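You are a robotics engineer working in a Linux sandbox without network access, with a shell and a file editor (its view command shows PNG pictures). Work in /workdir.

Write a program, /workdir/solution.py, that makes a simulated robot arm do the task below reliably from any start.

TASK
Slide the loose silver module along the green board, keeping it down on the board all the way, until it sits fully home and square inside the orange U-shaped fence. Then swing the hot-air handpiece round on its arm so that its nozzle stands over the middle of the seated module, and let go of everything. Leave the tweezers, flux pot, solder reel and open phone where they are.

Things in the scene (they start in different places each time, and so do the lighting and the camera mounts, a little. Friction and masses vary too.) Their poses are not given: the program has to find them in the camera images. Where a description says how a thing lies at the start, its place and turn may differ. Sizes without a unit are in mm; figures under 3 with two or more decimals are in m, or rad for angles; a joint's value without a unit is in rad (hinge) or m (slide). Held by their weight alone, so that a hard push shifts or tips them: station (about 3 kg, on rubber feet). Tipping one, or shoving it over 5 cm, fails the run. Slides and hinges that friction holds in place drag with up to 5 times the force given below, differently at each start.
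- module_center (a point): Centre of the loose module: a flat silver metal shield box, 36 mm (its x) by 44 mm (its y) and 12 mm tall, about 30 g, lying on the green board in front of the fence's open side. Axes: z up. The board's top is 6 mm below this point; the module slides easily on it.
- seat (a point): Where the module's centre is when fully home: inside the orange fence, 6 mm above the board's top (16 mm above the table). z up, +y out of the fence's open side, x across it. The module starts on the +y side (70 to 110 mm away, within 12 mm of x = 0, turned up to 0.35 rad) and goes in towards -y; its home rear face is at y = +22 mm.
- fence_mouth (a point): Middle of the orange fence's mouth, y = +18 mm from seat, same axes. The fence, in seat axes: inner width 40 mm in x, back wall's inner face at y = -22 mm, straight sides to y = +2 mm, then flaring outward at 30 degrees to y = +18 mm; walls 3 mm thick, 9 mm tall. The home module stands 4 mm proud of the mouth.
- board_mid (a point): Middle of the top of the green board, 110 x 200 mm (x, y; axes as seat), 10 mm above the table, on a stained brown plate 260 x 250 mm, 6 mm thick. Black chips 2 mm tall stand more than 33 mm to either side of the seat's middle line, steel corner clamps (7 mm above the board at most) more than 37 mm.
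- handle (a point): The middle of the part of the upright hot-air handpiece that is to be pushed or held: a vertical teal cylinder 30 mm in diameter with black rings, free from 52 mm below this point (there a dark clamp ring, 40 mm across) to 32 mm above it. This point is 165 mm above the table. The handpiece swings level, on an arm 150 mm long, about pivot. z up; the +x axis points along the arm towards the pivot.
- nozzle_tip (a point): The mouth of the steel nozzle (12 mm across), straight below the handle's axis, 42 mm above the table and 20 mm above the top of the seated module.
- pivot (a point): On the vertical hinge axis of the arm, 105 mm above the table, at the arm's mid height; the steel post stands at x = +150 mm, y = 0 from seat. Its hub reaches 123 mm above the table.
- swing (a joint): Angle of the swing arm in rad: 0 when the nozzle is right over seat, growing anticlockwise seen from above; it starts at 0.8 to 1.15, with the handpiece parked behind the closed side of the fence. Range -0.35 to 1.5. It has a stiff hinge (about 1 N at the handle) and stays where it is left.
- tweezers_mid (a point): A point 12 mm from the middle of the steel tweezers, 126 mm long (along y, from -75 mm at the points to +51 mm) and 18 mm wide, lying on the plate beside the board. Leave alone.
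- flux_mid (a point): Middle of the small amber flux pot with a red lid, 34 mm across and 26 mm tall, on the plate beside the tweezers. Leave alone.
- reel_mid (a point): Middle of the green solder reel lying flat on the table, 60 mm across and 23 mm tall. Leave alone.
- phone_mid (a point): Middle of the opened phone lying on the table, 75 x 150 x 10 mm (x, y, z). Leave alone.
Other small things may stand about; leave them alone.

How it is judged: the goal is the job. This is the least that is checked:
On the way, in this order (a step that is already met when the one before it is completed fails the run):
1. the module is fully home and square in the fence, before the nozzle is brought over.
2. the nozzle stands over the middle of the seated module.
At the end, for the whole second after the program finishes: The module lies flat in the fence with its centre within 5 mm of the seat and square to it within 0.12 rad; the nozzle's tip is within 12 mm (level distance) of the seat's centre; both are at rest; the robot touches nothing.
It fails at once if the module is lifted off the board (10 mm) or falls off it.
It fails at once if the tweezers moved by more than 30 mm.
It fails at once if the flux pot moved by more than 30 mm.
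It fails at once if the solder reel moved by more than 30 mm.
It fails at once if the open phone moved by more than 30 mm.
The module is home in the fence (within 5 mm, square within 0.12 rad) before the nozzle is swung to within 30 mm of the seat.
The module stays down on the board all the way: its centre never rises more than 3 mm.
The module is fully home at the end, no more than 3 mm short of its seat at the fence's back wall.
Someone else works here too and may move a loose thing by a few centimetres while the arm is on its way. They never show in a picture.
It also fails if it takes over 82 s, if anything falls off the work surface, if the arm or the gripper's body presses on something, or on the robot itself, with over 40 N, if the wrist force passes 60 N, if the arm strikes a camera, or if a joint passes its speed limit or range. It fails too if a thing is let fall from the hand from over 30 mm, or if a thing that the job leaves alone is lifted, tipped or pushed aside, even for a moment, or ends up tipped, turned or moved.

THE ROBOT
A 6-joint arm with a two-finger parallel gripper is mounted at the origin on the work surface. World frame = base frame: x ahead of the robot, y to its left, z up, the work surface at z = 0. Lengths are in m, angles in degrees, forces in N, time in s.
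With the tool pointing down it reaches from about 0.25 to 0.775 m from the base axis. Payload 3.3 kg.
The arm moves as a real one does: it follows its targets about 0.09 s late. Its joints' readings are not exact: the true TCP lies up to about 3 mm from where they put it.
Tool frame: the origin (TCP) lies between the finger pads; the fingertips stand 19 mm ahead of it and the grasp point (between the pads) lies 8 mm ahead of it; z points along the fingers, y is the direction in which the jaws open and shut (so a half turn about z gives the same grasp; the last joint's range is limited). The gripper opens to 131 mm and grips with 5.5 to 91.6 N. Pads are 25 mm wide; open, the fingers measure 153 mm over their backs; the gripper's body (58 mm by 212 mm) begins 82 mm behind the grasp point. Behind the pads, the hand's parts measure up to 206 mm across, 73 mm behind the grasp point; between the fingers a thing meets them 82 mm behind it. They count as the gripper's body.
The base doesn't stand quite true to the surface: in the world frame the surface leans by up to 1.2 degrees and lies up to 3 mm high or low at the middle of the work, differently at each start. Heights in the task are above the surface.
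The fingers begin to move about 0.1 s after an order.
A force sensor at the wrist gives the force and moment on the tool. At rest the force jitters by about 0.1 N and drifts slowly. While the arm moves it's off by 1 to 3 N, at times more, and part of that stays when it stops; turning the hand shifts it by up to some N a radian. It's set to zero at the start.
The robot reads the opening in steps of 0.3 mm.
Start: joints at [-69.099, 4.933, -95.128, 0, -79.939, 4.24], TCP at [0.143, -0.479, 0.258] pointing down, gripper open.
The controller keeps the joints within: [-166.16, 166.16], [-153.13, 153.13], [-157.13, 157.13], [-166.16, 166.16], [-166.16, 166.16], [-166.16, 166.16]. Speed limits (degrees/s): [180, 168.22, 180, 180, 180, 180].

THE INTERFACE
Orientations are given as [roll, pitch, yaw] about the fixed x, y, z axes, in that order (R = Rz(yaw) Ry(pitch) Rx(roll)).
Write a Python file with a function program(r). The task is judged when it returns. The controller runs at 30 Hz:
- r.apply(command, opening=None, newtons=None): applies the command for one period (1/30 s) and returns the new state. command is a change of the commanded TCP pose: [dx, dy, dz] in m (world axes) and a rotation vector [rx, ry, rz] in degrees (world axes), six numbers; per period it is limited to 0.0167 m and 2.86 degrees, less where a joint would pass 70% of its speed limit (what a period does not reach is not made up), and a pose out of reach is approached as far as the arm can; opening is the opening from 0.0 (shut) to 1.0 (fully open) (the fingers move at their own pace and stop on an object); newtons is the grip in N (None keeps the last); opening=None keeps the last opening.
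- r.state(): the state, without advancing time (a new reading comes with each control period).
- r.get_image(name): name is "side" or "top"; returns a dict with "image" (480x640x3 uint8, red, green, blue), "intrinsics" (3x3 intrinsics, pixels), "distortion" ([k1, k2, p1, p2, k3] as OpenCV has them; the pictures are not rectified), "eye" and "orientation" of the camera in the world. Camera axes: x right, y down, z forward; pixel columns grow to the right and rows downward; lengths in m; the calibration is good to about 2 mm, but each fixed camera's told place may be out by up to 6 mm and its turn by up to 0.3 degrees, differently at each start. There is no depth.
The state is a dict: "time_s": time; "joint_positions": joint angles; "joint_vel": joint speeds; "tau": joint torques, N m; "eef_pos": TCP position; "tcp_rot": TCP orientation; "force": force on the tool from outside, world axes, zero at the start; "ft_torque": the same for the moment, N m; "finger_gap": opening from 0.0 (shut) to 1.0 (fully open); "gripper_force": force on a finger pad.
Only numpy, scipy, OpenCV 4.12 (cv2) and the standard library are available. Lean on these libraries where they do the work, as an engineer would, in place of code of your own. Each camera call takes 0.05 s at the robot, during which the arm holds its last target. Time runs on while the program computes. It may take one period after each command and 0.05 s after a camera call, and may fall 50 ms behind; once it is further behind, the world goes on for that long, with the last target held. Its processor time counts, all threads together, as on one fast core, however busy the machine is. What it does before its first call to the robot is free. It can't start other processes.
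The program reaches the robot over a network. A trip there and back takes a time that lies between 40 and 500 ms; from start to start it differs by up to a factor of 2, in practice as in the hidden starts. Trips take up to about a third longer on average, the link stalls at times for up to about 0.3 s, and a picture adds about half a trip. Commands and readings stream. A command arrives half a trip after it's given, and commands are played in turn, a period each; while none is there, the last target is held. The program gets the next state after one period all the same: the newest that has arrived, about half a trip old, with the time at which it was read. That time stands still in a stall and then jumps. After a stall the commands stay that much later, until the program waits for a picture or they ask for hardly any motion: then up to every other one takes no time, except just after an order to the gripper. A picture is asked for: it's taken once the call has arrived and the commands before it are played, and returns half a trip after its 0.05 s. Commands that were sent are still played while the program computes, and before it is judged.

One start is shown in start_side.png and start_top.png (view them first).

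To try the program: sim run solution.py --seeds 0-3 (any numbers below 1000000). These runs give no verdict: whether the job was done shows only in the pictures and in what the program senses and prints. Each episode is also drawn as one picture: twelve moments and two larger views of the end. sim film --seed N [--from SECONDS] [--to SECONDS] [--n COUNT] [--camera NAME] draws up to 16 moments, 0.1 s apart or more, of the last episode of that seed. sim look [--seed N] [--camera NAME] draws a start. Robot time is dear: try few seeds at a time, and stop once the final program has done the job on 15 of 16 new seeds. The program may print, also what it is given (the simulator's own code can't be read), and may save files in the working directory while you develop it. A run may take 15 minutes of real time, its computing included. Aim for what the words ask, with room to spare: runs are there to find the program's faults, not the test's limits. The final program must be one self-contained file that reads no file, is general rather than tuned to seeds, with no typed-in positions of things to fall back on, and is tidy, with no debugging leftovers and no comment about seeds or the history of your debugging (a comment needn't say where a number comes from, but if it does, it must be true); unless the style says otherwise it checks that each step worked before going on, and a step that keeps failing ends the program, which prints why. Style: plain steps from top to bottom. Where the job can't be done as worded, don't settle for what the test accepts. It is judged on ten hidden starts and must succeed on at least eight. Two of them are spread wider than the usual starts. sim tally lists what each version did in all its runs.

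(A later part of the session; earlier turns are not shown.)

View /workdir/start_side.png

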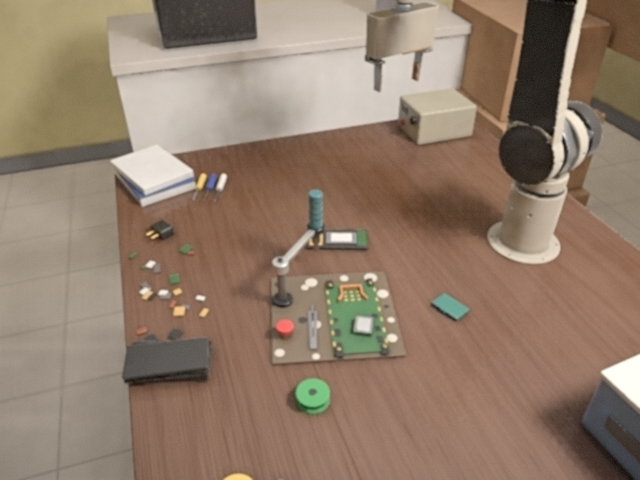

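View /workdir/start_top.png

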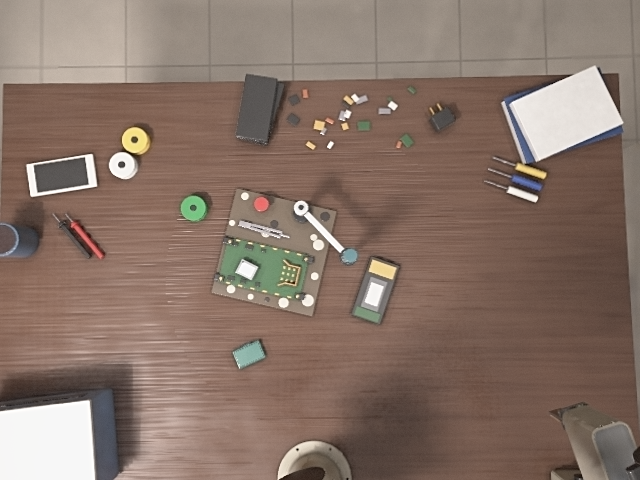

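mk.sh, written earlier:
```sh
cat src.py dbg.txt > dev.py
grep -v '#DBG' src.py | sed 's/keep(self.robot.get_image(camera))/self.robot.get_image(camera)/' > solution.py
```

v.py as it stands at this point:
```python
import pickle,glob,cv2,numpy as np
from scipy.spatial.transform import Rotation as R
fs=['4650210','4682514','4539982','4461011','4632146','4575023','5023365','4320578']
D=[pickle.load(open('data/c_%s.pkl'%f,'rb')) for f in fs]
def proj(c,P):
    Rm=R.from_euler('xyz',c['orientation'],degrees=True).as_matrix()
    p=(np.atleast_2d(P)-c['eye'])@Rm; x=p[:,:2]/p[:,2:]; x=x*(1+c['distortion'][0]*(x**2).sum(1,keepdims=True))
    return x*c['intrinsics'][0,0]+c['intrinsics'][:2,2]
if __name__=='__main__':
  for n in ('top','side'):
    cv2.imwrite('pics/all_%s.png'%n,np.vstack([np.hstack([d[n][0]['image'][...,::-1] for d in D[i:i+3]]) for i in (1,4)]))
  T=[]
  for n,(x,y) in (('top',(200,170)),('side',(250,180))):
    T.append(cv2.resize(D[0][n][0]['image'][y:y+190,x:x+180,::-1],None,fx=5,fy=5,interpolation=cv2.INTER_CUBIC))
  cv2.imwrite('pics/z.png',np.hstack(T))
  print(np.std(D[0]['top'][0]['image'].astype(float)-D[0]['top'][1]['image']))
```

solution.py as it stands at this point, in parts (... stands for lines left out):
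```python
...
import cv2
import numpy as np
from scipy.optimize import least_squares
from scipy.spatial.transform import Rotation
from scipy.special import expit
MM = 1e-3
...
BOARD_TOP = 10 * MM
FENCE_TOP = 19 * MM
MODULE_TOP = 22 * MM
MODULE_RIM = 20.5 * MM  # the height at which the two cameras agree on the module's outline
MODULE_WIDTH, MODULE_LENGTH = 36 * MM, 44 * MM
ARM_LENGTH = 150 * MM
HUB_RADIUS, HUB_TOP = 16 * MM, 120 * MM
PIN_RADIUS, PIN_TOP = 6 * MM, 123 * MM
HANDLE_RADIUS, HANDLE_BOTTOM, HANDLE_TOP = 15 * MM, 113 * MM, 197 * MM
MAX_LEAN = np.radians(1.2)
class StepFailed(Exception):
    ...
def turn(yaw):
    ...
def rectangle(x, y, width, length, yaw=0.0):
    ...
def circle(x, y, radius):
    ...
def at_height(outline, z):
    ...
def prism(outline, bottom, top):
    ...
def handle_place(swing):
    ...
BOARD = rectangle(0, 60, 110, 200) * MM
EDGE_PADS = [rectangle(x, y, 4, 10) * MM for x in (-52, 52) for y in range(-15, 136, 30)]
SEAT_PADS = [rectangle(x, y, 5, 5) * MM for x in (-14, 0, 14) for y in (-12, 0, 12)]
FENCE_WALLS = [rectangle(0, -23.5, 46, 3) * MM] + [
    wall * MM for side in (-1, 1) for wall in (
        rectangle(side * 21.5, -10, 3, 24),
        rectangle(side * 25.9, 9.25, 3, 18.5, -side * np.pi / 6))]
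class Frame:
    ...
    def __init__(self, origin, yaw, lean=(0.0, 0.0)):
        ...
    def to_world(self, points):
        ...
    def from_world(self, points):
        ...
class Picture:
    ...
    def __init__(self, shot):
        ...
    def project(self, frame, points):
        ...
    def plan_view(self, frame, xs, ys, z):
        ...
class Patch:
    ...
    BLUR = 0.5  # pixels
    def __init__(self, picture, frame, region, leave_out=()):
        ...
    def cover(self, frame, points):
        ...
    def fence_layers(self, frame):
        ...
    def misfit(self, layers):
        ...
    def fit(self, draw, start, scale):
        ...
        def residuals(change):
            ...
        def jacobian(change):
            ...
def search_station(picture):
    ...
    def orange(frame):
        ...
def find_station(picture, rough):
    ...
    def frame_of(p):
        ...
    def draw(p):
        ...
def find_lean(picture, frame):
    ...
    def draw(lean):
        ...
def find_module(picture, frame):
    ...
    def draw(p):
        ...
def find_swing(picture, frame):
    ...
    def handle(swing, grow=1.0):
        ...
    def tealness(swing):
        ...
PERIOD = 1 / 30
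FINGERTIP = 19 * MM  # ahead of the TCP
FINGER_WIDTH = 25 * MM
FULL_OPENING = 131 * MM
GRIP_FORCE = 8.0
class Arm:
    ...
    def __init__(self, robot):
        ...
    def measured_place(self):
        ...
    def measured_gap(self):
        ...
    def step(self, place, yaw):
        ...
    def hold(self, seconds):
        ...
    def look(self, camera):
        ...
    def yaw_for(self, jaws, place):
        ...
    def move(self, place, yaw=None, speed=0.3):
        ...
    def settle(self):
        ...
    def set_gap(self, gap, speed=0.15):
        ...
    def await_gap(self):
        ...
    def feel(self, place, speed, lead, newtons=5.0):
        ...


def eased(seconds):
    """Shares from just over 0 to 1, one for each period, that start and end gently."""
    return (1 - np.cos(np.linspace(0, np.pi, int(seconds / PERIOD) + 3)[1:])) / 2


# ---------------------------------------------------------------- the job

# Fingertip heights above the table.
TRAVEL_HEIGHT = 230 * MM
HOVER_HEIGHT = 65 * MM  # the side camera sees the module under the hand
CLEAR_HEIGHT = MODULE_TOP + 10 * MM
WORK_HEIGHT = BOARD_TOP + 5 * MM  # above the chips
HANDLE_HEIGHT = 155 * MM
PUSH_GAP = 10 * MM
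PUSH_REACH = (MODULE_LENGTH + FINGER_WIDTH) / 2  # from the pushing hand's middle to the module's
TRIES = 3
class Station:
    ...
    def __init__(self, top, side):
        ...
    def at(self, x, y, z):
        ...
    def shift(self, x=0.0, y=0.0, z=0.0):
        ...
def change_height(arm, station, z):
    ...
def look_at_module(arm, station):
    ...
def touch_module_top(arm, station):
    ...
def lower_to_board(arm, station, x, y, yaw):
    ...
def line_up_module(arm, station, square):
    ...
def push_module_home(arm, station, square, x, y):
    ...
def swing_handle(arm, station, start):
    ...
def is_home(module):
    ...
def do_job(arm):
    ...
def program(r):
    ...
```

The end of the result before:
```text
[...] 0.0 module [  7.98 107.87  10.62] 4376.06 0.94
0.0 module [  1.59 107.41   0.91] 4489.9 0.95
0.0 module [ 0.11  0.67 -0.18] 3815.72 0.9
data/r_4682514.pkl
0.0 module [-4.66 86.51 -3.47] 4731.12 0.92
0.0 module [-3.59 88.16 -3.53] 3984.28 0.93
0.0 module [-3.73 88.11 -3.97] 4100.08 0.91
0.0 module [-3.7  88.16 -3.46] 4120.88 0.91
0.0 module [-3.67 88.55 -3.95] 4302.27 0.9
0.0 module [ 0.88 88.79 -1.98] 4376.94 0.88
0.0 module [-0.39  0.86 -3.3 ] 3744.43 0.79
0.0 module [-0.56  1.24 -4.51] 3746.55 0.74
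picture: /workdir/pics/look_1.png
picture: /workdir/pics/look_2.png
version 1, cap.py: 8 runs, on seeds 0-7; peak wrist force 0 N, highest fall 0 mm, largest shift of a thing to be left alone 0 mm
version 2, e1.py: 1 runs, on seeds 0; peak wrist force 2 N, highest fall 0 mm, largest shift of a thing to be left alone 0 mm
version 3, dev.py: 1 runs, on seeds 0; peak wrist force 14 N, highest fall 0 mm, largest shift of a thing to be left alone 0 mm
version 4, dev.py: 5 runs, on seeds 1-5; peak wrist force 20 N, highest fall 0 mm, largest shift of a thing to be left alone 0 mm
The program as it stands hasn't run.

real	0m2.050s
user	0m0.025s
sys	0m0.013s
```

```bash
cd /workdir; python3 - <<'E'
s=open('src.py').read()
a=s.index('# ---------------------------------------------------------------- the job')
s=s[:a]+'''# ---------------------------------------------------------------- the steps

# Fingertip heights above the table.
TRAVEL_HEIGHT = 230 * MM
HANDLE_HEIGHT = 155 * MM
HOVER_HEIGHT = 65 * MM  # the side camera sees the module under the hand
APPROACH_HEIGHT = 42 * MM
WORK_HEIGHT = BOARD_TOP + 5 * MM  # above the chips

PUSH_GAP = 10 * MM
PUSH_REACH = (MODULE_LENGTH + FINGER_WIDTH) / 2  # from the pushing hand's middle to the module's
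TRIES = 3


class Station:
    """Seat axes as each camera sees them, and as the arm knows them (refined by contact)."""

    def __init__(self, top, side):
        self.top = find_lean(top, find_station(top, search_station(top)))
        rough = search_station(side)
        self.side = find_station(side, Frame(rough.origin, rough.yaw, self.top.lean))
        dbg("top-side", (self.top.origin - self.side.origin) @ self.top.axes * 1e3)  #DBG
        if np.linalg.norm(self.top.origin - self.side.origin) > 35 * MM:
            raise StepFailed("the two cameras disagree on where the fence is")
        self.arm = Frame((self.top.origin + self.side.origin) / 2, self.top.yaw, self.top.lean)

    def at(self, x, y, z):
        return self.arm.to_world([x, y, z])

    def shift(self, x=0.0, y=0.0, z=0.0):
        dbg("shift", np.array([x, y, z]) * 1e3)  #DBG
        self.arm.origin = self.at(x, y, z)


def with_retries(looking):
    """Repeats a look at the scene that fails."""
    for _ in range(TRIES - 1):
        try:
            return looking()
        except StepFailed as reason:
            print(f"Looking again: {reason}.")
    return looking()


def module_from_side(arm, station):
    return with_retries(lambda: find_module(arm.look("side"), station.side))


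def module_from_top(arm, station):
    return with_retries(lambda: find_module(arm.look("top"), station.top))


def swing_from_top(arm, station):
    return with_retries(lambda: find_swing(arm.look("top"), station.top))


def change_height(arm, station, z):
    x, y, _ = station.arm.from_world(arm.place)
    arm.move(station.at(x, y, z))


def step_aside(arm, station, yaw=None):
    """Takes the arm up and out of the top camera's view of the station."""
    change_height(arm, station, TRAVEL_HEIGHT)
    arm.move(station.at(0, 0, TRAVEL_HEIGHT) + [-0.1, -0.22, 0], yaw)


def hover_over(arm, station, module, yaw):
    arm.gap = PUSH_GAP
    arm.move(station.at(*module[:2], TRAVEL_HEIGHT), yaw, speed=0.4)
    arm.move(station.at(*module[:2], HOVER_HEIGHT))


def lower_to_board(arm, station, x, y, yaw):
    """Brings the fingertips down beside the module. False if they land on something."""
    arm.move(station.at(x, y, APPROACH_HEIGHT), yaw)
    arm.move(station.at(x, y, MODULE_TOP + 4 * MM))
    return arm.feel(station.at(x, y, WORK_HEIGHT), speed=12 * MM, lead=4 * MM) is None


def measure_height(arm, station):
    """Finds the station's height by touching the top of the module."""
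    for _ in range(TRIES):
        x, y, _ = module_from_side(arm, station)
        arm.move(station.at(x, y, MODULE_TOP + 11 * MM))
        contact = arm.feel(station.at(x, y, MODULE_TOP - 11 * MM), speed=6 * MM, lead=2.5 * MM)
        change_height(arm, station, HOVER_HEIGHT)
        still_there = np.linalg.norm(module_from_side(arm, station)[:2] - [x, y]) < 8 * MM
        if contact is not None and still_there:
            station.shift(z=station.arm.from_world(contact)[2] - MODULE_TOP)
            return
    raise StepFailed("the fingers do not find the top of the module")


def line_up_module(arm, station, square):
    """Slides the module square onto the fence's middle line and returns its pose there.

    The jaws only cage it, so they cannot lift it. Where it ends up also tells how far the arm's
    idea of the middle line is out.
    """
    room = 14 * MM
    for _ in range(TRIES + 1):
        arm.set_gap(MODULE_WIDTH + 2 * room)
        x, y, twist = module_from_side(arm, station)
        # Near the fence or the clamps, take the module off its middle to keep the fingers clear.
        along = np.clip(np.clip(y, 55 * MM, 108 * MM) - y, -10 * MM, 10 * MM)
        hand_x, hand_y, _ = turn(twist) @ [0, along, 0] + [x, y, 0]
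        caged = lower_to_board(arm, station, hand_x, hand_y, square + twist)
        if caged:
            arm.set_gap(MODULE_WIDTH + 0.8 * MM, speed=30 * MM)
            caged = arm.await_gap()
        if caged:
            arm.move(station.at(0, hand_y, WORK_HEIGHT), square, speed=25 * MM)
            arm.hold(0.3)
        else:
            room += 3 * MM
        arm.set_gap(max(arm.gap, MODULE_WIDTH + 14 * MM))
        arm.hold(0.2)
        change_height(arm, station, HOVER_HEIGHT)
        x, y, twist = module = module_from_side(arm, station)
        if caged and abs(x) < 15 * MM and abs(twist) < 0.12:
            station.shift(x=-x)
            if abs(x) < 3 * MM:
                return module
    raise StepFailed("the module cannot be lined up with the fence")


def push_module(arm, station, square, module, room):
    """Pushes the module's rear face with both fingers, starting `room` behind it.

    Returns the module's y, as the arm knows it, where something stopped it (None if nothing did).
    """
    def pushing_at(x, y):
        return station.at(x, y + PUSH_REACH, WORK_HEIGHT)

    x, y, _ = module
    arm.set_gap(PUSH_GAP)
    if not lower_to_board(arm, station, x, y + PUSH_REACH + room, square):
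        return None
    contact = None
    if y > 45 * MM:
        arm.move(pushing_at(x, y), speed=25 * MM)
        arm.move(pushing_at(0, 40 * MM), speed=45 * MM)
    if y > 15 * MM:
        contact = arm.feel(pushing_at(0, 11 * MM), speed=20 * MM, lead=5 * MM)
    if contact is None:
        contact = arm.feel(pushing_at(0, -18 * MM), speed=6 * MM, lead=2.5 * MM)
    arm.move(arm.place + station.arm.axes @ [0, 10 * MM, 0])
    return None if contact is None else station.arm.from_world(contact)[1] - PUSH_REACH


def is_home(module):
    x, y, twist = module
    return abs(x) < 3 * MM and abs(y) < 2 * MM and abs(twist) < 0.08


def swing_handle(arm, station, start, tangent):
    """Cages the handle between the jaws and leads it along its arc to the seat."""
    def on_arc(swing, z):
        return station.at(*handle_place(swing), z)

    wide, play = 2 * HANDLE_RADIUS + 40 * MM, 1.5 * MM
    end = -np.sign(start) * play / ARM_LENGTH
    arm.gap = wide
    arm.move(on_arc(start, TRAVEL_HEIGHT), tangent + start)
    arm.move(on_arc(start, HANDLE_TOP + 6 * MM))
    if arm.feel(on_arc(start, HANDLE_TOP - 8 * MM), speed=20 * MM, lead=5 * MM) is not None:
        return
    arm.move(on_arc(start, HANDLE_HEIGHT))
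    arm.set_gap(2 * (HANDLE_RADIUS + play), speed=50 * MM)
    arm.hold(0.2)
    rest = np.array(arm.state["force"])
    for share in eased(1 + 3.5 * abs(start)):
        swing = start + share * (end - start)
        arm.step(on_arc(swing, HANDLE_HEIGHT), tangent + swing)
        if np.linalg.norm(arm.state["force"] - rest) > 20:
            break
    arm.hold(0.4)
    arm.set_gap(wide)
    arm.hold(0.2)


# ---------------------------------------------------------------- the job

def do_job(arm):
    # 1. Find the station and the module.
    station = with_retries(lambda: Station(arm.look("top"), arm.look("side")))
    module = module_from_top(arm, station)
    square = arm.yaw_for(station.arm.yaw, station.at(*module[:2], 0))
    tangent = arm.yaw_for(station.arm.yaw + np.pi / 2, station.at(0, 0, 0))

    # 2. Go over the module and measure the station's height on it.
    hover_over(arm, station, module, square)
    measure_height(arm, station)

    # 3. Line the module up, push it to the back wall and check from above that it is home.
    for attempt in range(TRIES):
        if module[1] > 35 * MM:
            module = line_up_module(arm, station, square)
        stopped_at = push_module(arm, station, square, module, room=(14 + 4 * attempt) * MM)
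        step_aside(arm, station)
        module = module_from_top(arm, station)
        if stopped_at is not None and is_home(module):
            station.shift(y=stopped_at)
            break
        hover_over(arm, station, module, square)
    else:
        raise StepFailed("the module does not go home in the fence")

    # 4. Swing the nozzle over the seat, let go and check from above that it is there.
    swing = swing_from_top(arm, station)
    for _ in range(TRIES):
        swing_handle(arm, station, swing, tangent)
        step_aside(arm, station)
        swing = swing_from_top(arm, station)
        arm.look("side")  #DBG
        if abs(swing) * ARM_LENGTH < 4 * MM:
            return
    raise StepFailed("the nozzle does not come to stand over the seat")


def program(r):
    try:
        do_job(Arm(r))
        print("Done: the module is home and the nozzle stands over it.")
    except StepFailed as reason:
        print(f"Stopped: {reason}.")
    save(r)  #DBG
'''
s=s.replace("def step_aside(arm, station, yaw=None)","def step_aside(arm, station)").replace("[-0.1, -0.22, 0], yaw)","[-0.1, -0.22, 0])")
open('src.py','w').write(s)
E
sh mk.sh; sim run dev.py --seeds 2;sim run dev.py --seeds 5-8
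```

```text
seed 2: ran (49.83 s, 0.31 s of it while the program computed)
  peaks (forces smoothed over 0.04 s; joint_speed as a share of its limit): {'wrist_N': 12.16, 'joint_speed': 0.45}
  printed:
    0.4 station [510.62 -96.47 -14.14] 0.6
    0.4 lean [ 0.58 -0.78] 0.81
    0.4 station [515.66 -86.09 -13.56] 0.59
    0.4 top-side [ -2.35 -11.3    0.17]
    1.0 module [  2.49  99.23 -17.35] 4670.74 0.94
    5.7 module [  2.77  98.81 -17.32] 4301.73 0.95
    9.1 contact [539.74   3.53  20.71] [-0.03  0.14 -1.42] [-1.    0.57  8.1 ]
    9.8 module [  2.72  98.65 -17.21] 4321.45 0.95
    9.8 shift [ 0.    0.   -2.61]
    10.5 module [  2.69  98.61 -17.4 ] 4309.94 0.97
    15.8 module [ 8.44 97.93 -0.65] 4217.12 0.9
    15.8 shift [-8.44  0.    0.  ]
    16.1 module [ 8.44 97.9  -0.73] 4195.57 0.9
    21.5 module [ 0.63 97.19  1.95] 4147.54 0.9
    21.5 shift [-0.63  0.    0.  ]
    33.0 contact [510.09 -66.1   13.04] [-0.64 -2.17 -0.47] [0.61 6.25 0.58]
    36.1 module [-0.6   0.14 -0.17] 4276.18 0.88
    36.1 shift [  0.   -10.66   0.  ]
    36.6 swing 135.06 0.86
    48.1 swing 2.38 0.79
    Done: the module is home and the nozzle stands over it.
    file 4539982
seed 2 drawn, picture: /workdir/pics/film_16_2.png
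1 run
seed 5: ran (42.13 s, 0.23 s of it while the program computed)
  peaks (forces smoothed over 0.04 s; joint_speed as a share of its limit): {'wrist_N': 14.44, 'joint_speed': 0.49}
  printed:
    0.4 station [442.84 -31.58  -7.63] 0.59
    0.4 lean [ 0.89 -0.53] 0.85
    0.4 station [445.51 -30.51  -7.13] 0.55
    0.4 top-side [-2.51 -1.42  0.04]
    0.9 module [-10.23  85.14 -17.23] 4259.11 0.92
    5.8 module [ -9.9   84.96 -17.84] 4291.3 0.95
    9.1 contact [445.5   54.05  21.58] [-0.03  0.13 -1.4 ] [-2.15  0.15  7.89]
    9.8 module [-10.08  84.81 -18.15] 4271.75 0.95
    9.8 shift [ 0.    0.   -1.75]
    10.5 module [ -9.97  84.54 -17.58] 4266.43 0.96
    15.9 module [ 1.27 87.78  0.98] 4155.12 0.93
    15.9 shift [-1.27  0.    0.  ]
    25.7 contact [447.02  -0.69  14.19] [-0.26 -0.77 -0.46] [0.51 5.03 0.74]
    28.9 module [-0.13  0.01 -0.31] 4379.03 0.83
    28.9 shift [ 0.  -3.8  0. ]
    29.2 swing 123.45 0.87
    40.4 swing -1.48 0.75
    Done: the module is home and the nozzle stands over it.
    file 4575023
seed 6: ran (43.08 s, 0.35 s of it while the program computed)
  peaks (forces smoothed over 0.04 s; joint_speed as a share of its limit): {'wrist_N': 10.38, 'joint_speed': 0.37}
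  printed:
    0.4 station [ 505.25 -168.13   -3.97] 0.48
    0.4 lean [0.08 0.81] 0.79
    0.4 station [ 504.63 -165.41   -4.1 ] 0.53
    0.4 top-side [ 0.81 -2.67  0.01]
    0.9 module [11.99 95.38 -6.97] 4278.88 0.94
    4.7 module [12.82 95.3  -7.29] 4141.19 0.94
    7.3 contact [524.71 -72.79  23.65] [-0.07  0.17 -1.34] [-1.06  0.47  7.21]
    8.0 module [12.77 95.29 -7.47] 4096.99 0.94
    8.0 shift [0.  0.  1.8]
    8.7 module [12.43 95.54 -8.05] 4093.42 0.92
    14.0 module [-0.38 95.55  0.01] 4157.63 0.93
    14.0 shift [0.38 0.   0.  ]
    23.6 contact [ 508.17 -132.25   17.28] [-0.29 -0.95 -0.48] [1.06 6.11 0.77]
    26.8 module [ 0.61 -0.11 -0.38] 4396.1 0.87
    26.8 shift [0.   0.17 0.  ]
    27.1 swing 154.15 0.81
    41.4 swing -0.12 0.85
    Done: the module is home and the nozzle stands over it.
    file 5023365
seed 7: ran (42.18 s, 0.34 s of it while the program computed)
  peaks (forces smoothed over 0.04 s; joint_speed as a share of its limit): {'wrist_N': 10.14, 'joint_speed': 0.32}
  printed:
    0.4 station [502.69  14.68  -9.4 ] 0.54
    0.4 lean [ 0.79 -1.1 ] 0.84
    0.4 station [505.37  14.98  -8.95] 0.59
    0.4 top-side [-2.6  -0.73  0.05]
    1.0 module [ -4.87 105.1   13.49] 4529.32 0.91
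    5.8 module [ -4.43 104.76  12.92] 4298.57 0.95
    8.6 contact [516.41 118.63  24.51] [-0.02  0.   -1.34] [-1.75 -0.27  6.89]
    9.3 module [ -4.59 104.58  13.03] 4330.01 0.94
    9.3 shift [0.   0.   1.03]
    9.9 module [ -4.39 105.    13.06] 4255.24 0.92
    15.4 module [  1.41 106.21   0.72] 4382.47 0.93
    15.4 shift [-1.41  0.    0.  ]
    25.0 contact [508.18  48.53  17.02] [-0.38 -0.82 -0.53] [0.06 5.53 0.54]
    28.2 module [-0.09 -0.1   0.31] 4402.69 0.86
    28.2 shift [ 0.   -0.32  0.  ]
    28.5 swing 162.35 0.87
    40.5 swing -0.0 0.87
    Done: the module is home and the nozzle stands over it.
    file 4320578
seed 8: ran (41.05 s, 0.28 s of it while the program computed)
  peaks (forces smoothed over 0.04 s; joint_speed as a share of its limit): {'wrist_N': 10.98, 'joint_speed': 0.43}
  printed:
    0.4 station [521.34  22.81   9.75] 0.58
    0.4 lean [0.04 0.1 ] 0.8
    0.4 station [516.63  16.73  10.18] 0.49
    0.4 top-side [5.67 5.19 0.  ]
    0.9 module [ 9.1  85.71 -4.83] 4473.5 0.95
    6.2 module [10.43 86.85 -5.71] 3279.75 0.87
    9.4 contact [514.62 106.92  20.87] [-0.04  0.2  -1.37] [-1.04  0.13  7.75]
    10.2 module [10.22 86.79 -5.73] 3317.4 0.87
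    10.2 shift [ 0.   0.  -1.2]
    10.8 module [10.13 86.42 -5.82] 3339.19 0.87
    16.2 module [ 0.36 85.89 -1.28] 3348.2 0.86
    16.2 shift [-0.36  0.    0.  ]
    24.4 contact [512.41  57.27  14.28] [-0.08 -0.81 -0.44] [-1.25  5.22  0.56]
    27.7 module [-0.92  0.21 -0.02] 4432.91 0.87
    27.7 shift [0.   3.59 0.  ]
    28.0 swing 125.55 0.7
    39.3 swing -1.73 0.87
    Done: the module is home and the nozzle stands over it.
    file 4878952
seed 5 drawn, picture: /workdir/pics/film_20_5.png
seed 6 drawn, picture: /workdir/pics/film_20_6.png
seed 7 drawn, picture: /workdir/pics/film_20_7.png
seed 8 drawn, picture: /workdir/pics/film_20_8.png
4 run
```

```bash
cd /workdir; mkdir -p looks; for s in $(seq 100 147); do for c in top side; do f=$(sim look --seed $s --camera $c | awk '{print $2}'); mv $f looks/${s}_$c.png || break 2; done; done; cat > t5.py <<'E'
from v import D
exec(open('dev.py').read())
import glob
T={'top':[],'side':[]}
for s in range(100,148):
  out=[]
  dbg=lambda *a: out.append(a[0][:3]+' '+' '.join(str(np.round(x,2 if np.ndim(x)==0 else 0)) for x in a[1:]))
  for n in T:
    im=cv2.imread('looks/%d_%s.png'%(s,n))[...,::-1]
    c=dict(D[0][n][0],image=im,eye=np.mean([d[n][0]['eye'] for d in D],0),orientation=np.mean([d[n][0]['orientation'] for d in D],0))
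    p=Picture(c); u=[[320,260]]
    try:
        f=search_station(p); u=p.project(f,[[.04,.03,.05]]); f=find_station(p,f)
        if n=='top': f=find_lean(p,f); find_swing(p,f)
        find_module(p,f)
    except StepFailed as e: out.append('FAIL '+str(e))
    T[n].append(cv2.getRectSubPix(np.ascontiguousarray(im),(200,170),tuple(map(float,u[0]))))
  print(s,' | '.join(out))
cv2.imwrite('pics/z.png',np.vstack([np.hstack(T[n][i:i+8]) for n in T for i in range(0,48,8)])[...,::-1])
E
python3 t5.py
```

View /workdir/pics/z.png

```text
100 sta [490. -97. -14.] 0.55 | lea [ 0. -1.] 0.86 | swi 156.46 0.84 | mod [12. 94. 17.] 4385.57 0.92 | sta [481. -95. -15.] 0.39 | mod [12. 92. 18.] 4192.98 0.94
101 sta [574.  24.   3.] 0.57 | lea [-1.  1.] 0.75 | swi 169.87 0.68 | mod [ -5. 108.  -6.] 4555.58 0.93 | sta [537.  52.  -3.] 0.49 | mod [-15. 103.  -2.] 3632.34 0.88
102 sta [ 485. -102.   -5.] 0.45 | lea [-0. -1.] 0.79 | swi 176.86 0.59 | mod [ 5. 87.  2.] 4708.78 0.92 | sta [ 503. -138.   -4.] 0.64 | mod [ 5. 87.  2.] 4089.12 0.95
103 sta [ 499. -164.   13.] 0.51 | lea [ 0. -1.] 0.82 | swi 156.88 0.66 | mod [ 9. 74.  6.] 4666.91 0.94 | sta [ 484. -182.   14.] 0.56 | mod [ 9. 75.  8.] 4137.62 0.92
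104 sta [521. -71. -13.] 0.61 | lea [ 1. -1.] 0.86 | swi 153.05 0.8 | mod [ -3. 101.  -4.] 4649.86 0.93 | sta [ 496. -124.  -12.] 0.56 | mod [ -3. 102.  -4.] 3610.08 0.92
105 sta [445.  84.  -0.] 0.53 | lea [0. 1.] 0.74 | swi 152.01 0.82 | mod [-3. 79.  2.] 4759.69 0.93 | sta [442.  73.   2.] 0.66 | mod [-2. 79.  2.] 4191.25 0.97
106 sta [476. -34.   1.] 0.5 | lea [-0. -1.] 0.83 | swi 138.07 0.78 | mod [ 11.  75. -13.] 4312.41 0.93 | sta [455. -26.  -4.] 0.62 | mod [ 12.  78. -12.] 3986.94 0.92
107 sta [482. -16.   9.] 0.49 | lea [ 1. -2.] 0.87 | swi 129.61 0.8 | mod [ 0. 72. 20.] 4653.46 0.94 | sta [476. -37.  10.] 0.47 | mod [ 1. 73. 19.] 4087.2 0.95
108 sta [509. -80.  -6.] 0.53 | lea [1. 2.] 0.74 | swi 143.01 0.79 | mod [-6. 74. 16.] 4696.72 0.93 | sta [520. -96.  -6.] 0.64 | mod [-7. 73. 16.] 4020.17 0.96
109 sta [555. 103.  -7.] 0.57 | lea [2. 0.] 0.91 | swi 150.21 0.79 | mod [ 2. 78.  0.] 4718.62 0.93 | sta [552.  84.  -2.] 0.44 | mod [ 5. 73. -3.] 4203.61 0.95
110 sta [552. -44.   1.] 0.52 | lea [0. 0.] 0.77 | swi 126.4 0.78 | mod [ -7. 105.   8.] 4649.66 0.92 | sta [547. -39.  -1.] 0.47 | mod [ -5. 106.   8.] 4081.48 0.93
111 sta [ 445. -100.    7.] 0.48 | lea [ 1. -2.] 0.9 | swi 132.47 0.74 | mod [ 6. 74. 19.] 4574.72 0.94 | sta [451. -80.   2.] 0.52 | mod [-1. 69. 22.] 4049.76 0.97
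112 sta [469.  36. -17.] 0.54 | lea [ 0. -0.] 0.77 | swi 135.81 0.91 | mod [-11.  90. -10.] 4634.68 0.93 | sta [435.  22. -18.] 0.58 | mod [-11.  92. -10.] 3832.82 0.93
113 sta [466.  -9.   4.] 0.56 | lea [-0. -0.] 0.76 | swi 123.11 0.76 | mod [ -1. 109. -13.] 4414.43 0.94 | sta [458. -15.   3.] 0.56 | mod [ -0. 112. -14.] 4282.27 0.96
114 sta [ 485. -108.    6.] 0.59 | lea [ 1. -1.] 0.82 | swi 165.23 0.82 | mod [ 2. 97.  1.] 4839.27 0.93 | sta [ 477. -127.    8.] 0.62 | mod [ 2. 95. -0.] 3798.71 0.95
115 sta [ 552. -112.   12.] 0.52 | lea [-0.  1.] 0.74 | swi 129.93 0.67 | mod [-13.  76.  -4.] 4520.64 0.94 | sta [ 498. -170.   12.] 0.52 | mod [-12.  75.  -4.] 3577.9 0.95
116 sta [494. -22.  17.] 0.58 | lea [ 1. -0.] 0.88 | swi 135.46 0.72 | mod [ 0. 96.  2.] 4611.99 0.93 | sta [489. -36.  16.] 0.46 | mod [ 1. 94.  1.] 4243.48 0.97
117 sta [ 494. -221.   -4.] 0.58 | lea [1. 0.] 0.74 | swi 128.45 0.73 | mod [ 0. 82. -4.] 4778.53 0.91 | sta [ 530. -185.   -4.] 0.47 | mod [ 1. 81. -4.] 4118.09 0.93
118 sta [485.  18.  -8.] 0.55 | lea [-0. -1.] 0.79 | swi 142.32 0.9 | mod [ 1. 71. 17.] 4579.82 0.91 | sta [471.  11. -10.] 0.63 | mod [ 0. 73. 18.] 4098.05 0.94
119 sta [464.   8. -12.] 0.57 | lea [-1. -0.] 0.76 | swi 148.48 0.89 | mod [  6.  71. -19.] 4640.0 0.95 | sta [469.   3. -11.] 0.61 | mod [  6.  71. -19.] 4247.69 0.97
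120 sta [557. -81.   6.] 0.56 | lea [ 1. -2.] 0.9 | swi 170.6 0.8 | mod [ 2. 92. -4.] 4696.06 0.93 | sta [ 550. -114.    5.] 0.62 | mod [ 2. 93. -6.] 4072.61 0.96
121 sta [531. -34.   4.] 0.57 | lea [ 0. -0.] 0.82 | swi 133.2 0.72 | mod [  2. 101.  -4.] 4688.74 0.91 | sta [532. -44.   4.] 0.47 | mod [ 3. 99. -5.] 4251.95 0.97
122 sta [ 540. -137.   -8.] 0.51 | lea [-0. -2.] 0.87 | swi 169.46 0.61 | mod [  8.  89. -17.] 4478.4 0.92 | sta [ 526. -116.  -11.] 0.59 | mod [  9.  92. -17.] 4097.32 0.92
123 sta [ 504. -197.  -10.] 0.5 | lea [-0. -2.] 0.87 | swi 163.12 0.71 | mod [ -8. 101.  -8.] 4471.06 0.91 | sta [ 492. -251.   -9.] 0.61 | mod [ -7. 105. -10.] 3848.13 0.93
124 sta [499. -99.   9.] 0.61 | lea [-1. -0.] 0.71 | swi 142.29 0.81 | mod [  4. 108.   3.] 4830.39 0.94 | sta [475. -96.   9.] 0.52 | mod [  5. 108.   3.] 3907.21 0.93
125 sta [475.  63.  -9.] 0.55 | lea [ 1. -0.] 0.76 | swi 136.22 0.93 | mod [-10. 102.  15.] 3916.81 0.93 | sta [457.  44. -11.] 0.65 | mod [-10. 103.  16.] 3528.8 0.95
126 sta [492.  15.  18.] 0.51 | lea [ 1. -2.] 0.8 | swi 147.64 0.85 | mod [-9. 74. 18.] 4610.7 0.94 | sta [474.   1.  16.] 0.6 | mod [-7. 76. 16.] 3858.75 0.89
127 sta [519. -10.  14.] 0.54 | lea [ 1. -0.] 0.83 | swi 135.08 0.81 | mod [-4. 94. 13.] 4617.29 0.93 | sta [520. -26.  14.] 0.56 | mod [-3. 93. 11.] 3476.25 0.93
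128 sta [503. -67.  -3.] 0.45 | lea [ 1. -3.] 0.94 | swi 144.39 0.79 | mod [-10.  92.  14.] 4475.96 0.93 | sta [ 478. -120.    0.] 0.41 | mod [-8. 97. 11.] 3620.48 0.93
129 sta [ 489. -193.   15.] 0.58 | lea [-1. -1.] 0.78 | swi 167.98 0.7 | mod [  7. 101.  -5.] 4413.5 0.92 | sta [ 471. -181.   12.] 0.44 | mod [  8. 105.  -7.] 3577.2 0.95
130 sta [ 399. -185.   -4.] 0.51 | lea [-0. -1.] 0.77 | swi 159.8 0.67 | mod [ 6. 87.  1.] 4777.68 0.92 | sta [ 423. -203.   -1.] 0.42 | mod [ 7. 89. -0.] 3861.47 0.91
131 sta [487.  37. -12.] 0.55 | lea [-1. -1.] 0.74 | swi 152.56 0.85 | mod [-10. 109.   3.] 4397.95 0.92 | sta [459.  51. -11.] 0.43 | mod [-10. 105.   2.] 4015.9 0.96
132 sta [440.  -2.  15.] 0.56 | lea [1. 1.] 0.77 | swi 170.78 0.84 | mod [ 8. 95. 18.] 4416.01 0.93 | sta [475.  10.  15.] 0.55 | mod [ 9. 92. 17.] 4271.04 0.98
133 sta [ 456. -117.    4.] 0.49 | lea [-1. -0.] 0.67 | swi 151.96 0.83 | mod [ 2. 79. 15.] 4671.96 0.91 | sta [ 474. -146.    4.] 0.6 | mod [ 2. 80. 15.] 3823.33 0.94
134 sta [518.  70.  11.] 0.6 | lea [ 1. -1.] 0.87 | swi 130.86 0.85 | mod [ -5. 102.   6.] 4573.49 0.93 | sta [519.  20.  11.] 0.56 | mod [ -4. 102.   7.] 4122.53 0.95
135 sta [556.  42.  18.] 0.6 | lea [1. 0.] 0.87 | swi 167.44 0.8 | mod [-7. 77.  0.] 4592.38 0.94 | sta [556.  18.  16.] 0.6 | mod [-7. 78.  1.] 4114.39 0.95
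136 sta [493. -54.  -4.] 0.52 | lea [ 1. -2.] 0.93 | swi 128.18 0.75 | mod [  8.  91. -11.] 4685.59 0.93 | sta [ 462. -107.   -4.] 0.43 | mod [  9.  94. -11.] 4016.26 0.94
137 sta [ 547. -114.    6.] 0.47 | lea [ 0. -2.] 0.78 | swi 124.49 0.79 | mod [-1. 88. -7.] 4620.24 0.9 | sta [536. -98.   5.] 0.4 | mod [-1. 87. -7.] 4161.38 0.98
138 sta [465. -64.  16.] 0.53 | lea [ 1. -1.] 0.86 | swi 125.49 0.77 | mod [  9.  93. -13.] 4497.82 0.93 | sta [479. -77.  17.] 0.59 | mod [  9.  94. -13.] 4004.27 0.96
139 sta [444.  18. -16.] 0.48 | lea [ 1. -2.] 0.87 | swi 165.14 0.87 | mod [ 11.  72. -10.] 4506.75 0.9 | sta [431. -37. -13.] 0.45 | mod [ 11.  76. -11.] 3963.05 0.94
140 sta [472. -48.  -9.] 0.58 | lea [ 2. -0.] 0.9 | swi 128.48 0.71 | mod [  2.  93. -11.] 4719.28 0.95 | sta [484. -60.  -6.] 0.5 | mod [  3.  91. -11.] 4211.42 0.96
141 sta [471.  64. -11.] 0.56 | lea [-0.  0.] 0.75 | swi 146.9 0.9 | mod [ 1. 95. -8.] 4554.44 0.92 | sta [489. 101.  -9.] 0.45 | mod [ 1. 91. -8.] 4341.14 0.98
142 sta [571. -65.  17.] 0.62 | lea [ 0. -0.] 0.81 | swi 136.96 0.69 | mod [  7. 108. -10.] 4590.25 0.93 | sta [554. -67.  15.] 0.62 | mod [  7. 109. -10.] 3847.96 0.93
143 sta [510. 133.   7.] 0.58 | lea [0. 0.] 0.85 | swi 143.62 0.75 | mod [  5. 108. -15.] 4609.48 0.92 | sta [491. 128.   2.] 0.55 | mod [  6. 109. -15.] 4103.83 0.91
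144 sta [ 540. -102.  -13.] 0.57 | lea [ 1. -0.] 0.9 | swi 147.03 0.75 | mod [-5. 73. 14.] 4439.22 0.9 | sta [ 530. -131.  -15.] 0.65 | mod [-4. 74. 12.] 4109.03 0.96
145 sta [458.  19.  -9.] 0.55 | lea [0. 2.] 0.7 | swi 134.72 0.9 | mod [ 9. 99. 11.] 4509.31 0.9 | sta [462. -18.  -9.] 0.5 | mod [ 11. 102.  10.] 3853.84 0.92
146 sta [ 461. -135.   -5.] 0.55 | lea [2. 1.] 0.8 | swi 126.67 0.75 | mod [10. 76.  9.] 4611.0 0.93 | sta [ 440. -159.   -6.] 0.6 | mod [10. 76.  9.] 3683.74 0.97
147 sta [532. -26.   3.] 0.55 | lea [ 0. -1.] 0.85 | swi 142.82 0.79 | mod [ 7. 81.  7.] 4559.98 0.93 | sta [550. -34.   2.] 0.61 | mod [ 7. 82.  7.] 3813.82 0.96
```

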